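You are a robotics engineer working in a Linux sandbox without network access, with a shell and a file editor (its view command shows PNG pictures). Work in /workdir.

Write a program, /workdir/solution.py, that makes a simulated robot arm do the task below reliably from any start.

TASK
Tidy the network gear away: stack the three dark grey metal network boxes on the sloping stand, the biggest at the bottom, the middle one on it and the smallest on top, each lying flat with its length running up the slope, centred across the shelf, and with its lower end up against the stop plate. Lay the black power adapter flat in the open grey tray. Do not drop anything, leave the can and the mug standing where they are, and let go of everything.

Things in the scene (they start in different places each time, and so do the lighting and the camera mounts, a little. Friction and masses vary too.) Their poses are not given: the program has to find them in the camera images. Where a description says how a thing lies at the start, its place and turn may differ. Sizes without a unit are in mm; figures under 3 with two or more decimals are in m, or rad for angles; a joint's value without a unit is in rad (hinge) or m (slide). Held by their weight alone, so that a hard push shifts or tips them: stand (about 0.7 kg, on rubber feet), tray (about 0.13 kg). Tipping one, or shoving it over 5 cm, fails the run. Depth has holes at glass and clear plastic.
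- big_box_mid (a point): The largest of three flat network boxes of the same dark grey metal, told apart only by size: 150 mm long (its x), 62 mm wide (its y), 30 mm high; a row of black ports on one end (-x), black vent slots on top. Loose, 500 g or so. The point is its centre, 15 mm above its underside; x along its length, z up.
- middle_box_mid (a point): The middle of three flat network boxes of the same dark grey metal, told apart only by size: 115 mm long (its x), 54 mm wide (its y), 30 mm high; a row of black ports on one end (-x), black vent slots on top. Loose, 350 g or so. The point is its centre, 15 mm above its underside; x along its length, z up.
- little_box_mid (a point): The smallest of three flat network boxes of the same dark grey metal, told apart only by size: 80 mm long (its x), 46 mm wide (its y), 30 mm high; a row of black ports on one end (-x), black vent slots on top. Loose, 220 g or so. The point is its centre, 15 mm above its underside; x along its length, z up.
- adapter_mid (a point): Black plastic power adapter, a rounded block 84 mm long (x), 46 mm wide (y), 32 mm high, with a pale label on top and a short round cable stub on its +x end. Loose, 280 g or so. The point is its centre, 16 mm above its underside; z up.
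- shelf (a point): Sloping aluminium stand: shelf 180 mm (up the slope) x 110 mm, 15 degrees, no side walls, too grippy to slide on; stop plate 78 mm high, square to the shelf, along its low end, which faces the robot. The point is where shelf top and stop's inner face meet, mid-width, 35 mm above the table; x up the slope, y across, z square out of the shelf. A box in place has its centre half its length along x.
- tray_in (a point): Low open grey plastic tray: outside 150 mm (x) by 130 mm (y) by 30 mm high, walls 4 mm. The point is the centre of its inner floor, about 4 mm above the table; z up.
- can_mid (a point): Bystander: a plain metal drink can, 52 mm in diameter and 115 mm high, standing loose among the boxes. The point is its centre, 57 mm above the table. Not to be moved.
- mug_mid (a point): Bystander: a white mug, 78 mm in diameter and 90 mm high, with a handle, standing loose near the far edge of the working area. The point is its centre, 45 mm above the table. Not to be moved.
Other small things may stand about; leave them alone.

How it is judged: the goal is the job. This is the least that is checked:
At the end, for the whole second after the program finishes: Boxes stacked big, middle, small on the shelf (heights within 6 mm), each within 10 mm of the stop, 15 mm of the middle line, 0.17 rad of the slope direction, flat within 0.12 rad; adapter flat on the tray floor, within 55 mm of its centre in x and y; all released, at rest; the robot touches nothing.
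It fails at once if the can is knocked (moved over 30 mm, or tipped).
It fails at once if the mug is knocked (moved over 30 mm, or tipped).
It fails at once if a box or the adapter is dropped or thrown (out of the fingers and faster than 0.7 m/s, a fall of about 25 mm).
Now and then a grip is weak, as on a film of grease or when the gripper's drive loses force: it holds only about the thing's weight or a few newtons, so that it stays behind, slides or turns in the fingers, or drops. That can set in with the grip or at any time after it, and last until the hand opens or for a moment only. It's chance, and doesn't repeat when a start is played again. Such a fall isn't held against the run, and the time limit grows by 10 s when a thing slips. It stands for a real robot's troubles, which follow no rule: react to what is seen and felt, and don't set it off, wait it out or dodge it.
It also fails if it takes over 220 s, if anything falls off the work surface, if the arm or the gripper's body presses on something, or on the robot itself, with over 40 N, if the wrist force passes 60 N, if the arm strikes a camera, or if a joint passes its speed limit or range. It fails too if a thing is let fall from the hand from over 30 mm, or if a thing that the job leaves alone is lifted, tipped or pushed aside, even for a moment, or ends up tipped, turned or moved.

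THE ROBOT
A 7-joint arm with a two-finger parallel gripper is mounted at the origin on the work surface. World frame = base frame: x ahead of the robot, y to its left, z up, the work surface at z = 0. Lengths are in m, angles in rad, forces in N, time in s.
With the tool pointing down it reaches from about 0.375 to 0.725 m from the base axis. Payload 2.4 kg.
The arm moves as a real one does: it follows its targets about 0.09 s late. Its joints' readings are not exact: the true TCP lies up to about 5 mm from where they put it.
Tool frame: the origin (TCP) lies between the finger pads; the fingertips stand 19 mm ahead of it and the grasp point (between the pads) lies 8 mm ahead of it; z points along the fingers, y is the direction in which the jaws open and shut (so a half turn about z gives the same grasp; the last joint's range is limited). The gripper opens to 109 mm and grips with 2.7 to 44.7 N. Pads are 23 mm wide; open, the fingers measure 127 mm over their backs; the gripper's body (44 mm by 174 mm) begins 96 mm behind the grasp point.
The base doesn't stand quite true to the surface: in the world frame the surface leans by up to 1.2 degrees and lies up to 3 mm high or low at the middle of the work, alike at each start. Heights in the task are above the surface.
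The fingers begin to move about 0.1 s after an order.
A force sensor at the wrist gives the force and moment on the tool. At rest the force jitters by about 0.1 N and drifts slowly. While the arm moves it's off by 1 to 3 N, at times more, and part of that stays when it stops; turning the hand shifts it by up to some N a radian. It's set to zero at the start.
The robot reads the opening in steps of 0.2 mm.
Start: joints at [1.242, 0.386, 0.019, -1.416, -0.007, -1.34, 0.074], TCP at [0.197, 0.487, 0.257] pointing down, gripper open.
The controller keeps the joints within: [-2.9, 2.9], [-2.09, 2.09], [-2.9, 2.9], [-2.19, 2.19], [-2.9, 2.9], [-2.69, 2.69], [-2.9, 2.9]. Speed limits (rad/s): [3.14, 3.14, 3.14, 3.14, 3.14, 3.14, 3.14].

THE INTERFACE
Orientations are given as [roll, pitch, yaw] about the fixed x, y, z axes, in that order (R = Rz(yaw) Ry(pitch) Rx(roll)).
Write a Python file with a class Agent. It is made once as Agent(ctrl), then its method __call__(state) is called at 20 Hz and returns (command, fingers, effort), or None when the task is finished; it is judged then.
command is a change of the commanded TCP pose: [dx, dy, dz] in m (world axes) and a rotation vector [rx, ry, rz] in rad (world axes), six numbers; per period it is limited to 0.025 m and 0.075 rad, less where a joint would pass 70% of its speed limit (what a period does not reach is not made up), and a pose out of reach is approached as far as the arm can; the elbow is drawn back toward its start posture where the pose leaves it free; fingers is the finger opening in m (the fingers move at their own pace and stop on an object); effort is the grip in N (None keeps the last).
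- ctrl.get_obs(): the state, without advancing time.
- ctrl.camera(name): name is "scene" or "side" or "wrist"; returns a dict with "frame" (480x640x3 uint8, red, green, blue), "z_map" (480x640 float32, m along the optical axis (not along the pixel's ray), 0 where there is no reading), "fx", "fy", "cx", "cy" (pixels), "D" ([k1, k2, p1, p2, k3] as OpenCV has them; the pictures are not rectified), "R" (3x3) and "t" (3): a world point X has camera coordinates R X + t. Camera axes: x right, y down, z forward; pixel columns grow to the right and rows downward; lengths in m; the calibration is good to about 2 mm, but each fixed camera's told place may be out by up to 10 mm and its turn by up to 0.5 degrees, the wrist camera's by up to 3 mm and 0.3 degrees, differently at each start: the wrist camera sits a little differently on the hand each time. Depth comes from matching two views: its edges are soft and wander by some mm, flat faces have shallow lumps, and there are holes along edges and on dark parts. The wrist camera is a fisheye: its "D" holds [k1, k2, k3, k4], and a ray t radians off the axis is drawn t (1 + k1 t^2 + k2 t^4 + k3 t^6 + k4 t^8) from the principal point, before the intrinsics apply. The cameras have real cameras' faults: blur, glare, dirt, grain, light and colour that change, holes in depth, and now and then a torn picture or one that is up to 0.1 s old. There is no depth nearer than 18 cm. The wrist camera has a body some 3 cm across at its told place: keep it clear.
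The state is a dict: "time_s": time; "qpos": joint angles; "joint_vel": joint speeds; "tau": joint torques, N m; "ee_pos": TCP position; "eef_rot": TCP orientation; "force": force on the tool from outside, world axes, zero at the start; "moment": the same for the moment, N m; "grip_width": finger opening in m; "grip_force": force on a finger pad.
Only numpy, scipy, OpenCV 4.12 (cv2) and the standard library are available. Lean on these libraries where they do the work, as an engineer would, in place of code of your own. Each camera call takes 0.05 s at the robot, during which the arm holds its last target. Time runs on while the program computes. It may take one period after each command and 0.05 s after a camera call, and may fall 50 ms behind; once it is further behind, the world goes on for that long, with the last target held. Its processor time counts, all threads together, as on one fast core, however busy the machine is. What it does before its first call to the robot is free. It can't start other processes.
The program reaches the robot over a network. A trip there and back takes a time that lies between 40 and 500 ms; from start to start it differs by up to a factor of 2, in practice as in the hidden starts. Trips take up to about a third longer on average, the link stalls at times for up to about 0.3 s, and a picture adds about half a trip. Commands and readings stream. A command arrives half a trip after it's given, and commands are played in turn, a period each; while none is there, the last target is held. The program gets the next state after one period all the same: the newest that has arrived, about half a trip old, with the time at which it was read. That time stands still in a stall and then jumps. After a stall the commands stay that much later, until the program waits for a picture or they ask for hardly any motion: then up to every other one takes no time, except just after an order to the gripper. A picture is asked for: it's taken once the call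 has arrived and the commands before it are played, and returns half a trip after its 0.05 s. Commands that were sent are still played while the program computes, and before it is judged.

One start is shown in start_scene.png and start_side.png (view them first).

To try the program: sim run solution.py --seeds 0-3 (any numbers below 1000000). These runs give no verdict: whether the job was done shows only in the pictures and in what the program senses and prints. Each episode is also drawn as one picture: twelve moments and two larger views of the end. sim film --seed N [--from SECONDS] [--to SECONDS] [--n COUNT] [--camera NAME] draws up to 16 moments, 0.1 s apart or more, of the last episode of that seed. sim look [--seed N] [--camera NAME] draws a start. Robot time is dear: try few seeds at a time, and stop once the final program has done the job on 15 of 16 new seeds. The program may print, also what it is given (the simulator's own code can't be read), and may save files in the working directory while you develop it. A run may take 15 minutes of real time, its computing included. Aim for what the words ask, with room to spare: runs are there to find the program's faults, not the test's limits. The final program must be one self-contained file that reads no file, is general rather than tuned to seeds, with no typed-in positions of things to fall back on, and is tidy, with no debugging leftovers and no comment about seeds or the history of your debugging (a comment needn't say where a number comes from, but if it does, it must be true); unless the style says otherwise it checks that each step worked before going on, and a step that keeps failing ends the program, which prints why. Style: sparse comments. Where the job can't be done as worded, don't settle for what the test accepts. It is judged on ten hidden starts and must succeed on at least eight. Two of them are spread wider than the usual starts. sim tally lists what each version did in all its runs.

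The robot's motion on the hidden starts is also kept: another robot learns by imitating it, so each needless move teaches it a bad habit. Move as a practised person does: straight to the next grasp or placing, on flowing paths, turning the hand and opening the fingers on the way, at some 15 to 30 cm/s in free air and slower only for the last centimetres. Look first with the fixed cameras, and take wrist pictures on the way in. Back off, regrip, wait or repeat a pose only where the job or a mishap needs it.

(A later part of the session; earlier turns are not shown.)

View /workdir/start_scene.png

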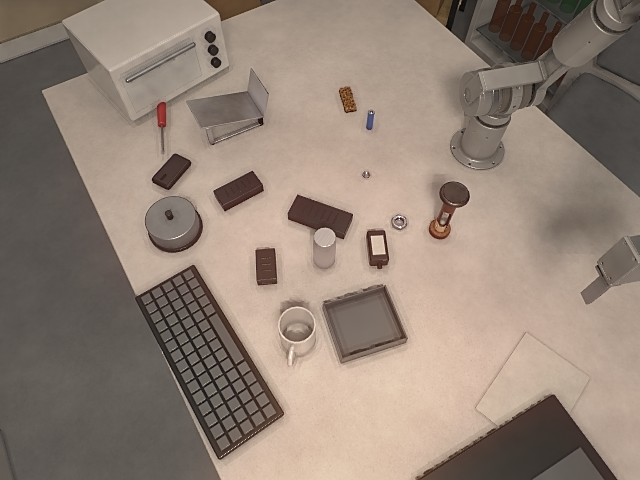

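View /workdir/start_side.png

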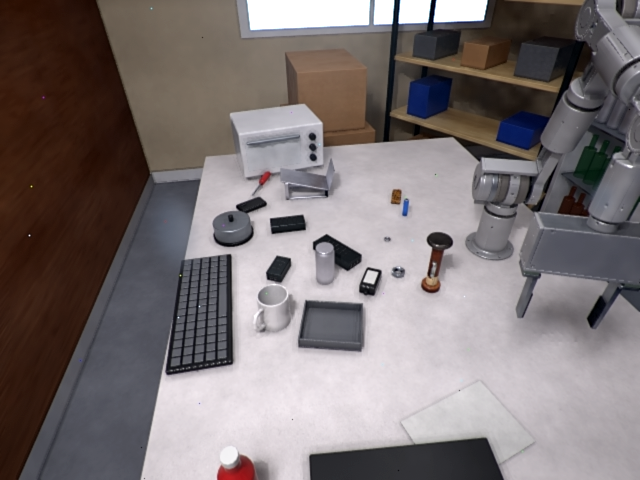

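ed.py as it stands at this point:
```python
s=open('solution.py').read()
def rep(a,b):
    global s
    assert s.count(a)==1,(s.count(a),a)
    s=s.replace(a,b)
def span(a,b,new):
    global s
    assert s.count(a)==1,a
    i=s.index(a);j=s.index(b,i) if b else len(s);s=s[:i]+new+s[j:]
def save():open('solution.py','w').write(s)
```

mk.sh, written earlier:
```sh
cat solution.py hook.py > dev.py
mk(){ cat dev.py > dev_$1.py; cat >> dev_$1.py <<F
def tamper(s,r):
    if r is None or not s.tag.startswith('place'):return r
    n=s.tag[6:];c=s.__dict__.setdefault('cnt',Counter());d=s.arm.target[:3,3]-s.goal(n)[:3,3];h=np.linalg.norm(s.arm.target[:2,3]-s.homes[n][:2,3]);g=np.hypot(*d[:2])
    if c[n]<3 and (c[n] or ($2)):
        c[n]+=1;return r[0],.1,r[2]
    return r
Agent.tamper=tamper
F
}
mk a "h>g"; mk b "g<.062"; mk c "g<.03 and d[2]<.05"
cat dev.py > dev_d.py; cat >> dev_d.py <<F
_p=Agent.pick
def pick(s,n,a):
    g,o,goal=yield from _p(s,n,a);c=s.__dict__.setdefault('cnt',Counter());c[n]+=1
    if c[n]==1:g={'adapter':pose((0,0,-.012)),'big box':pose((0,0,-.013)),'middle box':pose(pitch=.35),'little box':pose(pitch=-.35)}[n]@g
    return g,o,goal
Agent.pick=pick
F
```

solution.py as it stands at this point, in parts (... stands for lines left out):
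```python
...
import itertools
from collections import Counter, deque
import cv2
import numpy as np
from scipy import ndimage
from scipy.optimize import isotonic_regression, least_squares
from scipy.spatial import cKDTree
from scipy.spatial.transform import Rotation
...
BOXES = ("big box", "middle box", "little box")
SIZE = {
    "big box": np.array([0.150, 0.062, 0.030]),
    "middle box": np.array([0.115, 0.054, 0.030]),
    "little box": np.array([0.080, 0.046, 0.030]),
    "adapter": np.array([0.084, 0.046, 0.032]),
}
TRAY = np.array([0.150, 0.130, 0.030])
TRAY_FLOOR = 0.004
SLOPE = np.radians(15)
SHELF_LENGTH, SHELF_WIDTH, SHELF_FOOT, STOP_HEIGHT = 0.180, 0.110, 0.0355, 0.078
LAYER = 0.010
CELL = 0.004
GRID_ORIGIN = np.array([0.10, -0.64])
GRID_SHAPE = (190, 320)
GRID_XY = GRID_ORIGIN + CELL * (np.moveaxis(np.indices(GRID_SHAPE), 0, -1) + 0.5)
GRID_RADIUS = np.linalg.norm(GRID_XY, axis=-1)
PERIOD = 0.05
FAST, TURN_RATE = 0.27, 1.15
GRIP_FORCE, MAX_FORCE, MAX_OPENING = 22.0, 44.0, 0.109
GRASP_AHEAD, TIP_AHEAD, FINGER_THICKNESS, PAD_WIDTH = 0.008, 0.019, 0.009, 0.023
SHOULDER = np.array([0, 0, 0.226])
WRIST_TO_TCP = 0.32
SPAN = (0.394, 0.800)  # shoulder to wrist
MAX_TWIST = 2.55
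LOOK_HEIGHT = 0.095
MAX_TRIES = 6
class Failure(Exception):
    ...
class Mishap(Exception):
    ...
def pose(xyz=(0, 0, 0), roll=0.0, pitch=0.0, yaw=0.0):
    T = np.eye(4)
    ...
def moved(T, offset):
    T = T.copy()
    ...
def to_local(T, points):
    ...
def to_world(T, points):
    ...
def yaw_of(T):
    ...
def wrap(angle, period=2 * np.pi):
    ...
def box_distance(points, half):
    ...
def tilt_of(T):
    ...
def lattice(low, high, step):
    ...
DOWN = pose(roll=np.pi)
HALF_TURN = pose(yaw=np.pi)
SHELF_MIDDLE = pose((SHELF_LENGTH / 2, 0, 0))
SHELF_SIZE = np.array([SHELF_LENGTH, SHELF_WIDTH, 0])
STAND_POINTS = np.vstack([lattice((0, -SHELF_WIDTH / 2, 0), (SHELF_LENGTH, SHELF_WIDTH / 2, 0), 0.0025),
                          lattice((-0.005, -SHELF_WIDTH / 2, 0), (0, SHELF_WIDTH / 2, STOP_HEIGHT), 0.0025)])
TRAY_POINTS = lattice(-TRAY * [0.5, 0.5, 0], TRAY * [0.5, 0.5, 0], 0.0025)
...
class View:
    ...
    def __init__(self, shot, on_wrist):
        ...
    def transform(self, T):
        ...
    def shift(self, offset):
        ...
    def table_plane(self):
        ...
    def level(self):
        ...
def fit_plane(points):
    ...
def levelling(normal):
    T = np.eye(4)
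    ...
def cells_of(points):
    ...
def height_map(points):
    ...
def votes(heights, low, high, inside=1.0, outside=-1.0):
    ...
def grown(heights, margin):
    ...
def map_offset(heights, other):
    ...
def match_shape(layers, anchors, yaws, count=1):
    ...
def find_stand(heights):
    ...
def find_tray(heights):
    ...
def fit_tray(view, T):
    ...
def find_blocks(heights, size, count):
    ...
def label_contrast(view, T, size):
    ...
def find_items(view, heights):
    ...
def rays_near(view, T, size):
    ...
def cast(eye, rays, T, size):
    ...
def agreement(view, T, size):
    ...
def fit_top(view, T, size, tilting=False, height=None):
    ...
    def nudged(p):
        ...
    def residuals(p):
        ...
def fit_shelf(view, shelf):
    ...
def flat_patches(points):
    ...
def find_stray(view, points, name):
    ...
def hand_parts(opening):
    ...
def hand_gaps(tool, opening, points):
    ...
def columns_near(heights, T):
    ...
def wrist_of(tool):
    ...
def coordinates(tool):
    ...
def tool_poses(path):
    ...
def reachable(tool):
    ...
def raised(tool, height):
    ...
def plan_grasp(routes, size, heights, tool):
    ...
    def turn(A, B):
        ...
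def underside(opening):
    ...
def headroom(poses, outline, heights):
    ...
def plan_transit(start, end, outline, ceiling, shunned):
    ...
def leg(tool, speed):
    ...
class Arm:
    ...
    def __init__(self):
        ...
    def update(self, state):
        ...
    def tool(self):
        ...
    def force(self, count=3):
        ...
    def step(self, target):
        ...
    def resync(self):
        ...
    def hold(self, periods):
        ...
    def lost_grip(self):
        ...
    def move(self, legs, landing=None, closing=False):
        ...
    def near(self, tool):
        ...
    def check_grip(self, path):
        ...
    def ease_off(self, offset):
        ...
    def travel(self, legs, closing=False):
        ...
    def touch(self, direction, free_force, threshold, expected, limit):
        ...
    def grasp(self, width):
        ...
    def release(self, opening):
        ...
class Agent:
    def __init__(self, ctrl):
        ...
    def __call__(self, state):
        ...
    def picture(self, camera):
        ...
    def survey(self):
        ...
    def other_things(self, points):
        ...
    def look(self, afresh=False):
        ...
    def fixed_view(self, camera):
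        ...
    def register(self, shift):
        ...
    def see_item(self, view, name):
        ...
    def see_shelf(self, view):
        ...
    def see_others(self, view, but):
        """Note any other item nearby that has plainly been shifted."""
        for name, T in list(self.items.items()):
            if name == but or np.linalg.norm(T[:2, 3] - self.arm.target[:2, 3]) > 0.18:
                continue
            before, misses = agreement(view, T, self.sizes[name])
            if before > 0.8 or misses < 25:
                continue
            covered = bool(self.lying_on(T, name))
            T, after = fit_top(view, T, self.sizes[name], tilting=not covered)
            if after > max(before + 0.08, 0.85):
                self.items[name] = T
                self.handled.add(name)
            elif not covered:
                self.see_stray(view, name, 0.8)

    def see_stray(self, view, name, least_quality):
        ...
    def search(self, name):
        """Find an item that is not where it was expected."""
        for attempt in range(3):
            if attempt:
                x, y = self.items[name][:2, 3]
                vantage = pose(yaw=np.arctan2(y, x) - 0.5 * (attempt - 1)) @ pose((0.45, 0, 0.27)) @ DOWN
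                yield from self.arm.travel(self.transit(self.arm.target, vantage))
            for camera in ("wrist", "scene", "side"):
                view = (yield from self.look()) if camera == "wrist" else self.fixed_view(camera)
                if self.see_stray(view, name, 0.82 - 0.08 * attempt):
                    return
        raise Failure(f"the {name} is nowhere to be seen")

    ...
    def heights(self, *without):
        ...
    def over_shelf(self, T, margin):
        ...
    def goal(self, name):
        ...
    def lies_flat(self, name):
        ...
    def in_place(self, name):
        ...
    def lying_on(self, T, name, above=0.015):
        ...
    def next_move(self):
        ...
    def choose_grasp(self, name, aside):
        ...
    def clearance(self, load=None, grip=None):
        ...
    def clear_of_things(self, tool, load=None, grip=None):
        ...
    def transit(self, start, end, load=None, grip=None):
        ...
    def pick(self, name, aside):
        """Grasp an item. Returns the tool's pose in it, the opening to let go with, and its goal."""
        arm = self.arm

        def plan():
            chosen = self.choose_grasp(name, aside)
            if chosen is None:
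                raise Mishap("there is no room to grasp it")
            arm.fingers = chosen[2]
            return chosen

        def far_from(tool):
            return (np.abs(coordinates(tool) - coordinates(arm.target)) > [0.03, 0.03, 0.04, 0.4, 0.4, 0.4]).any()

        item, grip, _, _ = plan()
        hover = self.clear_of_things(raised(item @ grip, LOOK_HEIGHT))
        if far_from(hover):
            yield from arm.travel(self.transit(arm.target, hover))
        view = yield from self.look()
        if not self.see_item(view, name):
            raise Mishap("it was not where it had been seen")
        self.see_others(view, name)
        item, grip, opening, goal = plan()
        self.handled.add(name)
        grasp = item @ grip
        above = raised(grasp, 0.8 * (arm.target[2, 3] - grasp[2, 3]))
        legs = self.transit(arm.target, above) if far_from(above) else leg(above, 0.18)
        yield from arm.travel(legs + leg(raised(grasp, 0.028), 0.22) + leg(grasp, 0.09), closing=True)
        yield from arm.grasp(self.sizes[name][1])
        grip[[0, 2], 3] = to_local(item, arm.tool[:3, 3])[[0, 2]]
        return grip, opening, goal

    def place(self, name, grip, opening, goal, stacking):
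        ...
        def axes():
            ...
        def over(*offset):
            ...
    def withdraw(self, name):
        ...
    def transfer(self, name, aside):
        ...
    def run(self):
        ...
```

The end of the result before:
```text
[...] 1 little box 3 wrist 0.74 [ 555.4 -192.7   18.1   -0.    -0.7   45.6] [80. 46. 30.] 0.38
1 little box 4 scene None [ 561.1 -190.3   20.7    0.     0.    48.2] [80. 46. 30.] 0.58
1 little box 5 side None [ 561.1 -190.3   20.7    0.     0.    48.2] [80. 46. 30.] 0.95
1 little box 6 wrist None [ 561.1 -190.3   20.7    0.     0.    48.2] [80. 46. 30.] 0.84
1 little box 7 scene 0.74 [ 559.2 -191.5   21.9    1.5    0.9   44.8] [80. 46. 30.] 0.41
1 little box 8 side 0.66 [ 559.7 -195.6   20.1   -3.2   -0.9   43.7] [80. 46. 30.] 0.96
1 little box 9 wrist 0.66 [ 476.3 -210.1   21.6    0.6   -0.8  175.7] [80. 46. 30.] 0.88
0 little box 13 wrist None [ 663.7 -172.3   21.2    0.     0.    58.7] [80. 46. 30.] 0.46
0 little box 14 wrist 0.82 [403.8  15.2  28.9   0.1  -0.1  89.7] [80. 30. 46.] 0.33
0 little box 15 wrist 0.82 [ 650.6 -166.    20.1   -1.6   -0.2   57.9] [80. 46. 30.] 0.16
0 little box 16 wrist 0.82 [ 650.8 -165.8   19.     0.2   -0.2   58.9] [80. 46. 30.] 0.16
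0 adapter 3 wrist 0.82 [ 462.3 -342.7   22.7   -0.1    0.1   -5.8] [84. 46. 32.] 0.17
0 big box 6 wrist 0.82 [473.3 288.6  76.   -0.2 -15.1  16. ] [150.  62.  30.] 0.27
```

```bash
cd /workdir; python3 - <<'E'
from ed import *
rep('0.82 - 0.08 * attempt','0.74 - 0.03 * attempt')
rep('self.see_stray(view, name, 0.8)','self.see_stray(view, name, 0.74)')
rep('''        if not self.see_item(view, name):
            raise Mishap("it was not where it had been seen")
''','''        seen = self.see_item(view, name) or self.see_stray(view, name, 0.68)
        if not seen or np.linalg.norm(self.items[name][:3, 3] - item[:3, 3]) > 0.04 or not (aside or self.lies_flat(name)):
            raise Mishap("it was not where it had been seen")
''')
save()
E
bash mk.sh; rm data/r*; sim run dev_a.py --seeds 8-9
```

```text
seed 8: ran (90.33 s, 5.07 s of it while the program computed)
  peaks (forces smoothed over 0.04 s; joint_speed as a share of its limit): {'wrist_N': 14.41, 'joint_speed': 0.36}
  printed:
    7.0 adapter  grip [ 0.3 12.1  0. ] slack 12Trouble with the adapter: it slipped out of the fingers.
    SEARCH adapter 10.8
      found [ 480.9 -194.2   19.1    1.3    1.1    9.6] [84. 46. 32.] wrist
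      -> err [  14.5 -199.6   -4.5    1.3    1.1 -159.1] False
    14.8 adapter  grip [ 1.1 12.8  0. ] slack 12   touch True went 7.4 in 1.1s  -> err [  2.8  -3.   -0.5  -0.8   0.1 179.5] True
    25.5 big box  grip [ 0.8 11.6  0. ] slack 12Trouble with the big box: it slipped out of the fingers.
    SEARCH big box 29.3
      found [571.  270.8  20.4  -0.8   0.1 161.5] [150.  62.  30.] scene
      -> err [ -25.1 -104.1  -50.     0.8  -14.8  173.9] False
    34.4 big box  grip [26.6 11.9  0. ] slack 5   touch True went 5.0 in 1.1s   touch True went 7.8 in 1.2s  -> err [-0.8  0.3 -0.2  0.2  0.1 -0.4] True
    46.5 middle box  grip [ 0.1 11.4  0. ] slack 12Trouble with the middle box: it slipped out of the fingers.
      -> err [  55.6 -435.9  -97.5    1.8  -15.   173.6] False
    52.2 middle box  grip [ 0.9 11.6  0. ] slack 12Trouble with the middle box: it slipped out of the fingers.
    SEARCH middle box 55.6
      found [539.8 208.9  21.3   0.    0.1 170.4] [115.  54.  30.] wrist
      -> err [ -21.  -171.4  -76.    -0.8  -14.9 -176.8] False
    59.7 middle box  grip [ 0.  11.7  0. ] slack 12   touch True went 4.8 in 1.0s   touch True went 10.2 in 1.9s  -> err [-0.3  0.9 -0.1 -0.2  0.1 -0.9] True
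    72.9 little box  grip [-1.6 11.2  0. ] slack 12Trouble with the little box: it slipped out of the fingers.
    SEARCH little box 76.5
      found [512.9 178.2  21.3  -0.    0.   82. ] [80. 46. 30.] wrist
      -> err [ -19.4 -208.1 -101.8   14.9   -1.3   94.8] False
    81.2 little box  grip [-0.  11.1  0. ] slack 12   touch True went 3.6 in 0.7s   touch True went 8.2 in 1.4s  -> err [ 0.2 -1.9 -0.2  0.1 -0.   1.5] True
    Done: the boxes are stacked and the adapter is in the tray.
    saved 1
seed 9: ran (79.81 s, 4.22 s of it while the program computed)
  peaks (forces smoothed over 0.04 s; joint_speed as a share of its limit): {'wrist_N': 18.47, 'joint_speed': 0.67}
  printed:
    6.9 adapter  grip [ 1.  11.4  0. ] slack 12Trouble with the adapter: it slipped out of the fingers.
    SEARCH adapter 10.1
      found [ 553.1 -166.9   23.1    0.5   -0.5   10.3] [84. 46. 32.] wrist
      -> err [122.2  74.7  -4.3   0.5  -0.5  -3.6] False
    13.5 adapter  grip [ 0.4 12.7  0. ] slack 12   touch True went 6.6 in 1.0s  -> err [ 1.8 -0.1 -0.2 -0.3 -0.1  0.3] True
    23.1 big box  grip [ 0.9 11.9  0. ] slack 12Trouble with the big box: it slipped out of the fingers.
    SEARCH big box 27.8
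      found [532.4 213.6  17.4   0.4   0.    9.7] [150.  62.  30.] wrist
      -> err [  -9.  -121.2  -53.8    0.3   15.    -0.6] False
    31.4 big box  grip [ 0.9 11.6  0. ] slack 12   touch True went 3.2 in 0.6s   touch True went 6.6 in 1.0s  -> err [-1.2 -3.9 -0.1  0.1  0.1 -0.3] True
    41.6 middle box  grip [-1.3 10.8  0. ] slack 12Trouble with the middle box: it slipped out of the fingers.
    SEARCH middle box 44.3
      found [475.6 231.4  21.3   2.8  -2.7  48.7] [115.  54.  30.] wrist
      -> err [-41.  -91.6 -67.3  12.    9.2  38.2] False
    48.6 middle box  grip [-27.5  12.2 -10. ] slack 12Trouble with the middle box: it slipped out of the fingers.
      -> err [-43.2 -95.1 -66.   11.   10.2  36.8] False
    53.9 middle box  grip [-27.1  12.9 -10. ] slack 12   touch True went 3.4 in 0.7s   touch True went 6.8 in 1.0s  -> err [-0.9 -5.4 -0.1 -0.2 -0.   1.6] True
    64.7 little box  grip [ 0.1 10.8  0. ] slack 12Trouble with the little box: it slipped out of the fingers.
    SEARCH little box 67.5
      found [506.1 205.1  17.7   0.1  -0.2 164.6] [80. 46. 30.] wrist
      -> err [   3.4 -124.9 -108.3    6.6  -13.7  154.2] False
    71.2 little box  grip [ 2.1 12.2 10. ] slack 12   touch True went 5.0 in 1.1s   touch True went 8.2 in 1.4s  -> err [ 0.3 -4.7 -0.2  0.  -0.1  0.9] True
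    Done: the boxes are stacked and the adapter is in the tray.
    saved 0
seed 8 drawn, picture: /workdir/pics/film_27_8.png
seed 9 drawn, picture: /workdir/pics/film_27_9.png
2 run
```

```bash
cd /workdir; cat > t11.py <<'E'
exec(open('t7.py').read().split('for f in')[0])
import glob
for f in sorted(glob.glob('data/r*.pkl')):
  log,shots=pickle.load(open(f,'rb'));c=C(shots);a=Agent(c);a.survey();cl=a.clutter[a.clutter[:,2]>.04][::3]+[0,0,.005]
  g=[(hand_gaps(a.arm.frame@pose(l[0]['ee_pos'],*l[0]['eef_rot']),l[0]['grip_width'],cl).min().round(3),l[0]['time_s'],l[3]) for l in log[::2]]
  Q=np.array([l[0]['qpos'] for l in log]);print(f,min(g),abs(Q).max(0), max(np.linalg.norm(l[2][0][:3]) for l in log[:-1]))
E
python3 t11.py; sed -n '1,62p;/^class Agent/,$p' solution.py; wc -l solution.py; awk 'length>120' solution.py
```

```text
data/r0.pkl (np.float64(0.02), 22.9667, 'pick big box') [1.2 0.9 0.4 2.  0.2 1.3 1.2] 0.013499844966653438
data/r1.pkl (np.float64(0.042), 33.5583, 'pick big box') [1.2 0.9 0.3 1.8 0.3 1.3 2. ] 0.013499797720855472
"""Stack three network boxes on the sloping stand and lay the adapter in the tray.

Poses are 4x4 matrices in the base frame, turned so that the table is level.
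"""
import itertools
from collections import Counter, deque

import cv2
import numpy as np
from scipy import ndimage
from scipy.optimize import isotonic_regression, least_squares
from scipy.spatial import cKDTree
from scipy.spatial.transform import Rotation

cv2.setNumThreads(1)

BOXES = ("big box", "middle box", "little box")
SIZE = {
    "big box": np.array([0.150, 0.062, 0.030]),
    "middle box": np.array([0.115, 0.054, 0.030]),
    "little box": np.array([0.080, 0.046, 0.030]),
    "adapter": np.array([0.084, 0.046, 0.032]),
}
TRAY = np.array([0.150, 0.130, 0.030])
TRAY_FLOOR = 0.004
SLOPE = np.radians(15)
SHELF_LENGTH, SHELF_WIDTH, SHELF_FOOT, STOP_HEIGHT = 0.180, 0.110, 0.0355, 0.078

LAYER = 0.010
CELL = 0.004
GRID_ORIGIN = np.array([0.10, -0.64])
GRID_SHAPE = (190, 320)
GRID_XY = GRID_ORIGIN + CELL * (np.moveaxis(np.indices(GRID_SHAPE), 0, -1) + 0.5)
GRID_RADIUS = np.linalg.norm(GRID_XY, axis=-1)

PERIOD = 0.05
FAST, TURN_RATE = 0.27, 1.15
GRIP_FORCE, MAX_FORCE, MAX_OPENING = 22.0, 44.0, 0.109
GRASP_AHEAD, TIP_AHEAD, FINGER_THICKNESS, PAD_WIDTH = 0.008, 0.019, 0.009, 0.023
SHOULDER = np.array([0, 0, 0.226])
WRIST_TO_TCP = 0.32
SPAN = (0.394, 0.800)  # shoulder to wrist
MAX_TWIST = 2.55
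LOOK_HEIGHT = 0.095
MAX_TRIES = 6


class Failure(Exception):
    """The job cannot go on."""


class Mishap(Exception):
    """A step went wrong and may be tried again."""


# ---------------------------------------------------------------- geometry

def pose(xyz=(0, 0, 0), roll=0.0, pitch=0.0, yaw=0.0):
    T = np.eye(4)
    T[:3, :3] = Rotation.from_euler("xyz", [roll, pitch, yaw]).as_matrix()
    T[:3, 3] = xyz
    return T
class Agent:
    def __init__(self, ctrl):
        self.ctrl = ctrl
        self.arm = Arm()
        self.items, self.homes = {}, {}
        self.sizes = dict(SIZE)  # along the axes of each item's pose, z up
        self.handled = set()
        self.shelf = self.tray = self.clutter = None
        self.shelf_seen = False
        self.offsets = {}  # from each fixed camera's levelled view to the arm's frame
        self.table = 0.0
        self.last_view = (None, None)
        self.let_go_at = np.zeros(3)
        self.script = self.run()

    def __call__(self, state):
        self.arm.update(state)
        try:
            return next(self.script, None)
        except (Failure, Mishap) as reason:
            print(f"Stopped: {reason}.")
            return None

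    # -- looking

    def picture(self, camera):
        for _ in range(3):
            shot = self.ctrl.camera(camera)
            self.arm.update(self.ctrl.get_obs())
            if np.count_nonzero(shot["z_map"]) > 5000:
                view = View(shot, camera == "wrist")
                if np.sum(np.abs(view.points[:, 2]) < 0.025) > 1000:
                    return view
        raise Failure(f"the {camera} camera does not show the table")

    def survey(self):
        scene, side = self.picture("scene"), self.picture("side")
        normal = scene.table_plane()[1] + side.table_plane()[1]
        self.arm.frame = levelling(normal / np.linalg.norm(normal))
        self.arm.target = self.arm.tool
        for view in (scene, side):
            view.transform(self.arm.frame)
            view.level()
            view.shift((0, 0, -view.table))
        heights = height_map(scene.points)
        self.offsets = {"scene": np.zeros(3), "side": map_offset(heights, height_map(side.points))}
        extra = side.points[side.solid] + self.offsets["side"]
        extra = extra[np.isnan(heights)[cells_of(extra)]]
        filled = np.fmax(heights, height_map(extra))

        score, shelf = find_stand(filled)
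        if score < 0.4:
            raise Mishap("the stand was not found")
        fitted, quality = fit_shelf(scene, shelf)
        self.shelf = fitted if quality > 0.7 else shelf
        score, tray = find_tray(heights)
        if score < 0.35:
            raise Mishap("the tray was not found")
        self.tray = fit_tray(scene, tray)
        self.items = find_items(scene, filled)
        self.homes = dict(self.items)
        missed = extra[:, 2] > np.maximum(grown(np.nan_to_num(heights), 2 * CELL) + 0.02, 0.06)[cells_of(extra)]
        self.clutter = self.other_things(np.vstack([scene.points[scene.solid], extra[missed]]))

    def other_things(self, points):
        """The points that belong neither to the table, the arm nor the things of the job."""
        points = points[points[:, 2] > 0.009]
        hand = self.arm.tool[:3, 3]
        along = np.clip(points[:, :2] @ hand[:2] / (hand[:2] @ hand[:2]), 0, 1)
        known = (np.linalg.norm(points[:, :2] - np.outer(along, hand[:2]), axis=1) < 0.16) & (points[:, 2] > hand[2] - 0.05)
        known |= box_distance(to_local(self.shelf, points) - [0.088, 0, 0.02], [0.093, 0.055, 0.06]) < 0.008
        known |= box_distance(to_local(self.tray, points), TRAY * [0.5, 0.5, 1]) < 0.008
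        for name, T in self.items.items():
            known |= box_distance(to_local(T, points), SIZE[name] / 2 + [0.008 * (name == "adapter"), 0, 0]) < 0.011
        points = points[~known]
        return points[cKDTree(points).query(points, k=[6], distance_upper_bound=0.01)[0][:, 0] < 0.007]

    def look(self, afresh=False):
        """A wrist view from where the hand is; the last one is reused if it has not moved."""
        if afresh or self.last_view[0] is not self.arm.target:
            yield from self.arm.hold(3)
            view = self.picture("wrist")
            view.transform(self.arm.frame)
            view.level()
            self.arm.resync()
            self.last_view = (self.arm.target, view)
        return self.last_view[1]

    def fixed_view(self, camera):
        view = self.picture(camera)
        view.transform(self.arm.frame)
        view.level()
        view.shift(self.offsets[camera] - [0, 0, view.table])
        return view

    def register(self, shift):
        """Shift what only the fixed cameras have seen to agree with the wrist camera."""
        self.table += shift[2]
        self.clutter = self.clutter + shift
        self.offsets = {camera: offset + shift for camera, offset in self.offsets.items()}
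        self.homes = {name: moved(T, shift) for name, T in self.homes.items()}
        for name in self.items.keys() - self.handled:
            self.items[name] = moved(self.items[name], shift)
        if "adapter" not in self.handled:
            self.tray = moved(self.tray, shift)
        if not self.shelf_seen:
            self.shelf = moved(self.shelf, shift)

    def see_item(self, view, name):
        """Update an item's pose if the view shows it about where it was expected."""
        T, quality = fit_top(view, self.items[name], self.sizes[name], tilting=name in self.handled)
        if quality < 0.85:
            return False
        shift = np.r_[T[:2, 3] - self.items[name][:2, 3], view.table - self.table]
        if name not in self.handled and (not self.handled or np.linalg.norm(shift) < 0.008):
            self.register(shift)
        self.items[name] = T
        return True

    def see_shelf(self, view):
        shelf, quality = fit_shelf(view, self.shelf)
        if quality < 0.85:
            score, found = find_stand(height_map(self.fixed_view("scene").points) - self.table)
            if score < 0.3:
                return
            shelf, quality = fit_shelf(view, moved(found, (0, 0, self.table)))
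            if quality < 0.85:
                return
        for name in BOXES:
            if self.over_shelf(self.items[name], 0):
                self.items[name] = shelf @ np.linalg.inv(self.shelf) @ self.items[name]
        self.shelf, self.shelf_seen = shelf, True

    def see_others(self, view, but):
        """Note any other item nearby that has plainly been shifted."""
        for name, T in list(self.items.items()):
            if name == but or np.linalg.norm(T[:2, 3] - self.arm.target[:2, 3]) > 0.18:
                continue
            before, misses = agreement(view, T, self.sizes[name])
            if before > 0.8 or misses < 25:
                continue
            covered = bool(self.lying_on(T, name))
            T, after = fit_top(view, T, self.sizes[name], tilting=not covered)
            if after > max(before + 0.08, 0.85):
                self.items[name] = T
                self.handled.add(name)
            elif not covered:
                self.see_stray(view, name, 0.74)

    def see_stray(self, view, name, least_quality):
        """Look for an item among the readings that nothing else explains."""
        points = view.points[view.solid & (view.points[:, 2] < 0.2) & (GRID_RADIUS[cells_of(view.points)] < 0.85)]
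        checks = {other: agreement(view, T, self.sizes[other]) for other, T in self.items.items()}
        gone = [other for other, (share, misses) in checks.items() if share < 0.5 and misses > 60]
        points = points[points[:, 2] > grown(self.heights(name, *gone), CELL)[cells_of(points)] + 0.012]
        points = points[hand_gaps(self.arm.tool, self.arm.fingers, points).min(axis=1) > 0.02]
        quality, T, size = find_stray(view, points, name)
        if quality > least_quality:
            self.items[name], self.sizes[name] = T, size
            self.handled.add(name)
        return quality > least_quality

    def search(self, name):
        """Find an item that is not where it was expected."""
        for attempt in range(3):
            if attempt:
                x, y = self.items[name][:2, 3]
                vantage = pose(yaw=np.arctan2(y, x) - 0.5 * (attempt - 1)) @ pose((0.45, 0, 0.27)) @ DOWN
                yield from self.arm.travel(self.transit(self.arm.target, vantage))
            for camera in ("wrist", "scene", "side"):
                view = (yield from self.look()) if camera == "wrist" else self.fixed_view(camera)
                if self.see_stray(view, name, 0.74 - 0.03 * attempt):
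                    return
        raise Failure(f"the {name} is nowhere to be seen")

    # -- the state of the job

    def heights(self, *without):
        parts = [self.clutter, to_world(self.shelf, STAND_POINTS), to_world(self.tray, TRAY_POINTS)]
        for name in self.items.keys() - set(without):
            half = self.sizes[name] / 2
            parts.append(to_world(self.items[name], lattice(half * [-1, -1, 1], half, 0.0025)))
        return np.fmax(height_map(np.vstack(parts)), self.table)

    def over_shelf(self, T, margin):
        return box_distance(to_local(self.shelf @ SHELF_MIDDLE, T[:3, 3])[:2], SHELF_SIZE[:2] / 2) < margin

    def goal(self, name):
        length, _, height = SIZE[name]
        if name in BOXES:
            return self.shelf @ pose((length / 2, 0, height * (BOXES.index(name) + 0.5)))
        return self.tray @ pose((0, 0, height / 2))

    def lies_flat(self, name):
        return (self.sizes[name] == SIZE[name]).all()

    def in_place(self, name):
        error = np.linalg.inv(self.goal(name)) @ self.items[name]
        if not self.lies_flat(name) or tilt_of(error) > 0.08:
            return False
        if name not in BOXES:
            return (np.abs(error[:3, 3]) < [0.04, 0.04, 0.006]).all()
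        gap = 0.007 if self.lying_on(self.items[name], name) else 0.004
        return (np.abs(error[:3, 3]) < [gap, 0.010, 0.005]).all() and abs(wrap(yaw_of(error), np.pi)) < 0.1

    def lying_on(self, T, name, above=0.015):
        """The other items over the footprint that this one has at T, lowest first."""
        others = []
        for other in self.items.keys() - {name}:
            half = self.sizes[other] * [0.5, 0.5, 0]
            local = to_local(T, to_world(self.items[other], lattice(-half, half, 0.01)))
            if ((box_distance(local[:, :2], self.sizes[name][:2] / 2) < 0) & (local[:, 2] > above)).any():
                others.append(other)
        return sorted(others, key=lambda other: to_local(T, self.items[other][:3, 3])[2])

    def next_move(self):
        """The item to move next and whether it first has to go back to its spot on the table."""
        todo = [name for name in ("adapter",) if not self.in_place(name)]
        todo += [name for name in BOXES if not self.in_place(name)][:1]
        for name in todo:
            blockers = self.lying_on(self.items[name], name) or self.lying_on(self.goal(name), name, -0.015)
            if blockers:
                return blockers[-1], True
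            for aside in (False, True):
                if (aside or self.lies_flat(name)) and (not aside or name in self.handled) and self.choose_grasp(name, aside):
                    return name, aside
        if todo:
            raise Failure(f"there is no room or reach to grasp the {todo[0]}")
        return None, False

    # -- moving

    def choose_grasp(self, name, aside):
        item, size = self.items[name], self.sizes[name]
        goal = self.homes[name] if aside else self.goal(name)
        goals = [goal, goal @ HALF_TURN]
        if size[0] != SIZE[name][0]:
            raise Failure(f"the {name} stands on end")
        if not self.lies_flat(name):
            # Set it on an edge, past its balance. Its top is taken to face the way it tumbled.
            roll = np.copysign(np.pi / 4, -to_local(item, self.let_go_at)[1])
            lift = (size[1] + size[2]) / np.sqrt(8) - SIZE[name][2] / 2
            goals = [T @ pose((0, 0, lift), roll=roll) for T in goals]
        routes = [(item @ end, T @ end) for T in goals for end in (np.eye(4), HALF_TURN)]
        if name in BOXES and not aside:
            routes = [(start, end) for start, end in routes if end[:3, 0] @ goal[:3, 0] > 0]
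        return plan_grasp(routes, size, self.heights(name), self.arm.target)

    def clearance(self, load=None, grip=None):
        """The underside of the hand and its load, and the heights that it has to stay over."""
        ceiling = grown(self.heights(load), 0.02 if self.handled else 0.035) + 0.022
        if load is None:
            return underside(max(self.arm.fingers, self.arm.state["grip_width"])), ceiling
        half = self.sizes[load] / 2
        return np.vstack([underside(2 * half[1]), to_local(grip, lattice(-half, half * [1, 1, -1], 0.02))]), ceiling

    def clear_of_things(self, tool, load=None, grip=None):
        return raised(tool, max(-headroom(tool[None], *self.clearance(load, grip))[0], 0))

    def transit(self, start, end, load=None, grip=None):
        shunned = grown((height_map(self.clutter) > 0.04).astype(np.uint8), 0.06) if load else None
        return plan_transit(start, end, *self.clearance(load, grip), shunned)

    def pick(self, name, aside):
        """Grasp an item. Returns the tool's pose in it, the opening to let go with, and its goal."""
        arm = self.arm

        def plan():
            chosen = self.choose_grasp(name, aside)
            if chosen is None:
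                raise Mishap("there is no room to grasp it")
            arm.fingers = chosen[2]
            return chosen

        def far_from(tool):
            return (np.abs(coordinates(tool) - coordinates(arm.target)) > [0.03, 0.03, 0.04, 0.4, 0.4, 0.4]).any()

        item, grip, _, _ = plan()
        hover = self.clear_of_things(raised(item @ grip, LOOK_HEIGHT))
        if far_from(hover):
            yield from arm.travel(self.transit(arm.target, hover))
        view = yield from self.look()
        seen = self.see_item(view, name) or self.see_stray(view, name, 0.68)
        if not seen or np.linalg.norm(self.items[name][:3, 3] - item[:3, 3]) > 0.04 or not (aside or self.lies_flat(name)):
            raise Mishap("it was not where it had been seen")
        self.see_others(view, name)
        item, grip, opening, goal = plan()
        self.handled.add(name)
        grasp = item @ grip
        above = raised(grasp, 0.8 * (arm.target[2, 3] - grasp[2, 3]))
        legs = self.transit(arm.target, above) if far_from(above) else leg(above, 0.18)
        yield from arm.travel(legs + leg(raised(grasp, 0.028), 0.22) + leg(grasp, 0.09), closing=True)
        yield from arm.grasp(self.sizes[name][1])
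        grip[[0, 2], 3] = to_local(item, arm.tool[:3, 3])[[0, 2]]
        return grip, opening, goal

    def place(self, name, grip, opening, goal, stacking):
        arm = self.arm

        def axes():
            return self.shelf[:3, :3] if stacking else np.diag([0, 0, 1.0])

        def over(*offset):
            return moved((self.goal(name) if stacking else goal) @ grip, axes() @ offset)

        start = raised(arm.target, 0.035)
        legs = leg(start, 0.15)
        if stacking and not self.shelf_seen:
            # The load hides the shelf from above, so look from beside it on the way in.
            side = np.copysign(0.115, to_local(self.shelf, start[:3, 3])[1])
            beside = self.clear_of_things(over(0.026, side, 0.05 + 0.11 * max(-grip[0, 2], 0)), name, grip)
            yield from arm.travel(legs + self.transit(start, beside, name, grip))
            self.see_shelf((yield from self.look()))
            start, legs = arm.target, []
        uphill, _, normal = axes().T
        landing = over(0, 0, 0)
        legs += self.transit(start, over(0.026, 0, 0.045), name, grip)
        # Slow enough at the end to stop in time if the load has slid down or fallen under the fingers.
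        legs += leg(over(0.011, 0, 0.021), 0.10) + leg(over(0.005, 0, 0.012), 0.024) + leg(over(0.001, 0, 0.004), 0.013)
        if (yield from arm.move(legs, landing)):
            free_force = arm.force(8)
        elif arm.near(landing):
            free_force = arm.force(arm.forces.maxlen)
            yield from arm.ease_off(0.003 * normal)
        else:
            yield from arm.ease_off((0, 0, 0.01))
            raise Mishap("it bumped into something")
        if stacking:
            gap = (arm.target[:3, 3] - landing[:3, 3]) @ uphill
            yield from arm.touch(-uphill, free_force, 1.3, gap, gap + 0.010)
        if not (yield from arm.touch(-normal, free_force, 3.0, 0.004, 0.04)):
            raise Mishap("nothing bears it where it should lie")
        pressed = (arm.tool[:3, 3] - arm.target[:3, 3]) @ normal
        yield arm.step(moved(arm.target, 0.7 * np.clip(pressed, 0, 0.02) * normal))
        self.items[name] = landing @ np.linalg.inv(grip) if self.lies_flat(name) else self.homes[name]
        self.sizes[name] = SIZE[name]
        yield from arm.release(opening)

    def withdraw(self, name):
        """Draw the open hand up from an item and see how things lie."""
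        arm = self.arm
        rise = max(self.items[name][2, 3] + 0.012, self.heights()[cells_of(arm.target[None, :3, 3])][0])
        rise += LOOK_HEIGHT - arm.target[2, 3]
        if rise > 0.02:
            yield from arm.move(leg(raised(arm.target, 0.3 * rise), 0.15) + leg(raised(arm.target, rise), FAST))
        for afresh in (False, True):
            view = yield from self.look(afresh)
            if self.over_shelf(arm.target, 0.02):
                self.see_shelf(view)
            if np.linalg.norm(self.tray[:2, 3] - arm.target[:2, 3]) < 0.06:
                self.tray = fit_tray(view, moved(self.tray, (0, 0, view.table + TRAY_FLOOR - self.tray[2, 3])))
            if self.see_item(view, name):
                self.see_others(view, name)
                return
            if np.linalg.norm(self.items[name][:2, 3] - arm.target[:2, 3]) > 0.05:
                break
        yield from self.search(name)

    def transfer(self, name, aside):
        arm = self.arm
        try:
            grip, opening, goal = yield from self.pick(name, aside)
            for _ in range(3):
                try:
                    yield from self.place(name, grip, opening, goal, name in BOXES and not aside)
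                    return
                except Mishap as mishap:
                    if arm.lost_grip():
                        raise
                    print(f"Trouble with the {name}: {mishap}.")
            raise Failure(f"the {name} cannot be put down")
        except Mishap as mishap:
            print(f"Trouble with the {name}: {mishap}.")
            if arm.fingers == 0:
                self.let_go_at = arm.tool[:3, 3]
                yield from arm.release(self.sizes[name][1] + 0.016)

    def run(self):
        for attempt in range(MAX_TRIES):
            try:
                self.survey()
                break
            except Mishap:
                if attempt == MAX_TRIES - 1:
                    raise
        tries = Counter()
        while True:
            name, aside = self.next_move()
            if name is None:
                print("Done: the boxes are stacked and the adapter is in the tray.")
                return
            tries[name] += 1
            if tries[name] > MAX_TRIES:
                raise Failure(f"the {name} is still not in place after {MAX_TRIES} tries")
            yield from self.transfer(name, aside)
            yield from self.withdraw(name)
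1069 solution.py
        known = (np.linalg.norm(points[:, :2] - np.outer(along, hand[:2]), axis=1) < 0.16) & (points[:, 2] > hand[2] - 0.05)
                if (aside or self.lies_flat(name)) and (not aside or name in self.handled) and self.choose_grasp(name, aside):
        if not seen or np.linalg.norm(self.items[name][:3, 3] - item[:3, 3]) > 0.04 or not (aside or self.lies_flat(name)):
```

```bash
cd /workdir; python3 - <<'E'
from ed import *
span('    def see_item','    def see_shelf','''    def note(self, view, name, T):
        """Record an item's pose; one that has not been moved also ties the map to the wrist camera."""
        shift = np.r_[T[:2, 3] - self.items[name][:2, 3], view.table - self.table]
        if view.on_wrist and name not in self.handled and np.linalg.norm(shift) < (0.008 if self.handled else 0.04):
            self.register(shift)
        self.items[name] = T

    def see_item(self, view, name):
        """Update an item's pose if the view shows it about where it was expected."""
        T, quality = fit_top(view, self.items[name], self.sizes[name], tilting=name in self.handled)
        if quality > 0.85:
            self.note(view, name, T)
        return quality > 0.85

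''')
rep('''            self.items[name], self.sizes[name] = T, size
''','''            self.note(view, name, T)
            self.sizes[name] = size
''')
rep('''        known = (np.linalg.norm(points[:, :2] - np.outer(along, hand[:2]), axis=1) < 0.16) & (points[:, 2] > hand[2] - 0.05)
''','''        off_arm = np.linalg.norm(points[:, :2] - np.outer(along, hand[:2]), axis=1)
        known = (off_arm < 0.16) & (points[:, 2] > hand[2] - 0.05)
''')
span('            for aside in (False, True):','        if todo:','''            if self.lies_flat(name) and self.choose_grasp(name, False):
                return name, False
            if name in self.handled and self.choose_grasp(name, True):
                return name, True
''')
rep('''        if not seen or np.linalg.norm(self.items[name][:3, 3] - item[:3, 3]) > 0.04 or not (aside or self.lies_flat(name)):
''','''        strayed = np.linalg.norm(self.items[name][:3, 3] - item[:3, 3]) > 0.04
        if not seen or strayed or not (aside or self.lies_flat(name)):
''')
rep('''        legs += leg(over(0.011, 0, 0.021), 0.10) + leg(over(0.005, 0, 0.012), 0.024) + leg(over(0.001, 0, 0.004), 0.013)
''','''        legs += leg(over(0.005, 0, 0.012), 0.024) + leg(over(0.001, 0, 0.004), 0.013)
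''')
rep('over(0.026, 0, 0.045), name, grip)\n','over(0.026, 0, 0.045), name, grip) + leg(over(0.011, 0, 0.021), 0.10)\n')
rep('LAYER = 0.010\n','LAYER = 0.010  # depth of the top slice whose outline is fitted\n')
save()
E
sim run solution.py --seeds 100-107
```

```text
seed 100: ran (52.23 s, 1.44 s of it while the program computed)
  peaks (forces smoothed over 0.04 s; joint_speed as a share of its limit): {'wrist_N': 13.95, 'joint_speed': 0.55}
  printed:
    Done: the boxes are stacked and the adapter is in the tray.
seed 101: ran (52.87 s, 1.51 s of it while the program computed)
  peaks (forces smoothed over 0.04 s; joint_speed as a share of its limit): {'wrist_N': 16.04, 'joint_speed': 0.51}
  printed:
    Done: the boxes are stacked and the adapter is in the tray.
seed 102: ran (58.17 s, 1.45 s of it while the program computed)
  peaks (forces smoothed over 0.04 s; joint_speed as a share of its limit): {'wrist_N': 20.14, 'joint_speed': 0.42}
  printed:
    Done: the boxes are stacked and the adapter is in the tray.
seed 103: ran (56.31 s, 1.58 s of it while the program computed)
  peaks (forces smoothed over 0.04 s; joint_speed as a share of its limit): {'wrist_N': 15.56, 'joint_speed': 0.38}
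  printed:
    Trouble with the little box: it slipped out of the fingers.
    Done: the boxes are stacked and the adapter is in the tray.
seed 104: ran (58.3 s, 1.43 s of it while the program computed)
  peaks (forces smoothed over 0.04 s; joint_speed as a share of its limit): {'wrist_N': 22.39, 'joint_speed': 0.76}
  printed:
    Done: the boxes are stacked and the adapter is in the tray.
seed 105: ran (56.7 s, 1.42 s of it while the program computed)
  peaks (forces smoothed over 0.04 s; joint_speed as a share of its limit): {'wrist_N': 24.31, 'joint_speed': 0.36}
  printed:
    Done: the boxes are stacked and the adapter is in the tray.
seed 106: ran (50.36 s, 1.51 s of it while the program computed)
  peaks (forces smoothed over 0.04 s; joint_speed as a share of its limit): {'wrist_N': 23.74, 'joint_speed': 0.41}
  printed:
    Done: the boxes are stacked and the adapter is in the tray.
seed 107: ran (56.13 s, 1.59 s of it while the program computed)
  peaks (forces smoothed over 0.04 s; joint_speed as a share of its limit): {'wrist_N': 17.2, 'joint_speed': 0.65}
  printed:
    Done: the boxes are stacked and the adapter is in the tray.
seed 100 drawn, picture: /workdir/pics/film_35_100.png
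seed 101 drawn, picture: /workdir/pics/film_35_101.png
seed 102 drawn, picture: /workdir/pics/film_35_102.png
seed 103 drawn, picture: /workdir/pics/film_35_103.png
seed 104 drawn, picture: /workdir/pics/film_35_104.png
seed 105 drawn, picture: /workdir/pics/film_35_105.png
seed 106 drawn, picture: /workdir/pics/film_35_106.png
seed 107 drawn, picture: /workdir/pics/film_35_107.png
8 run
```

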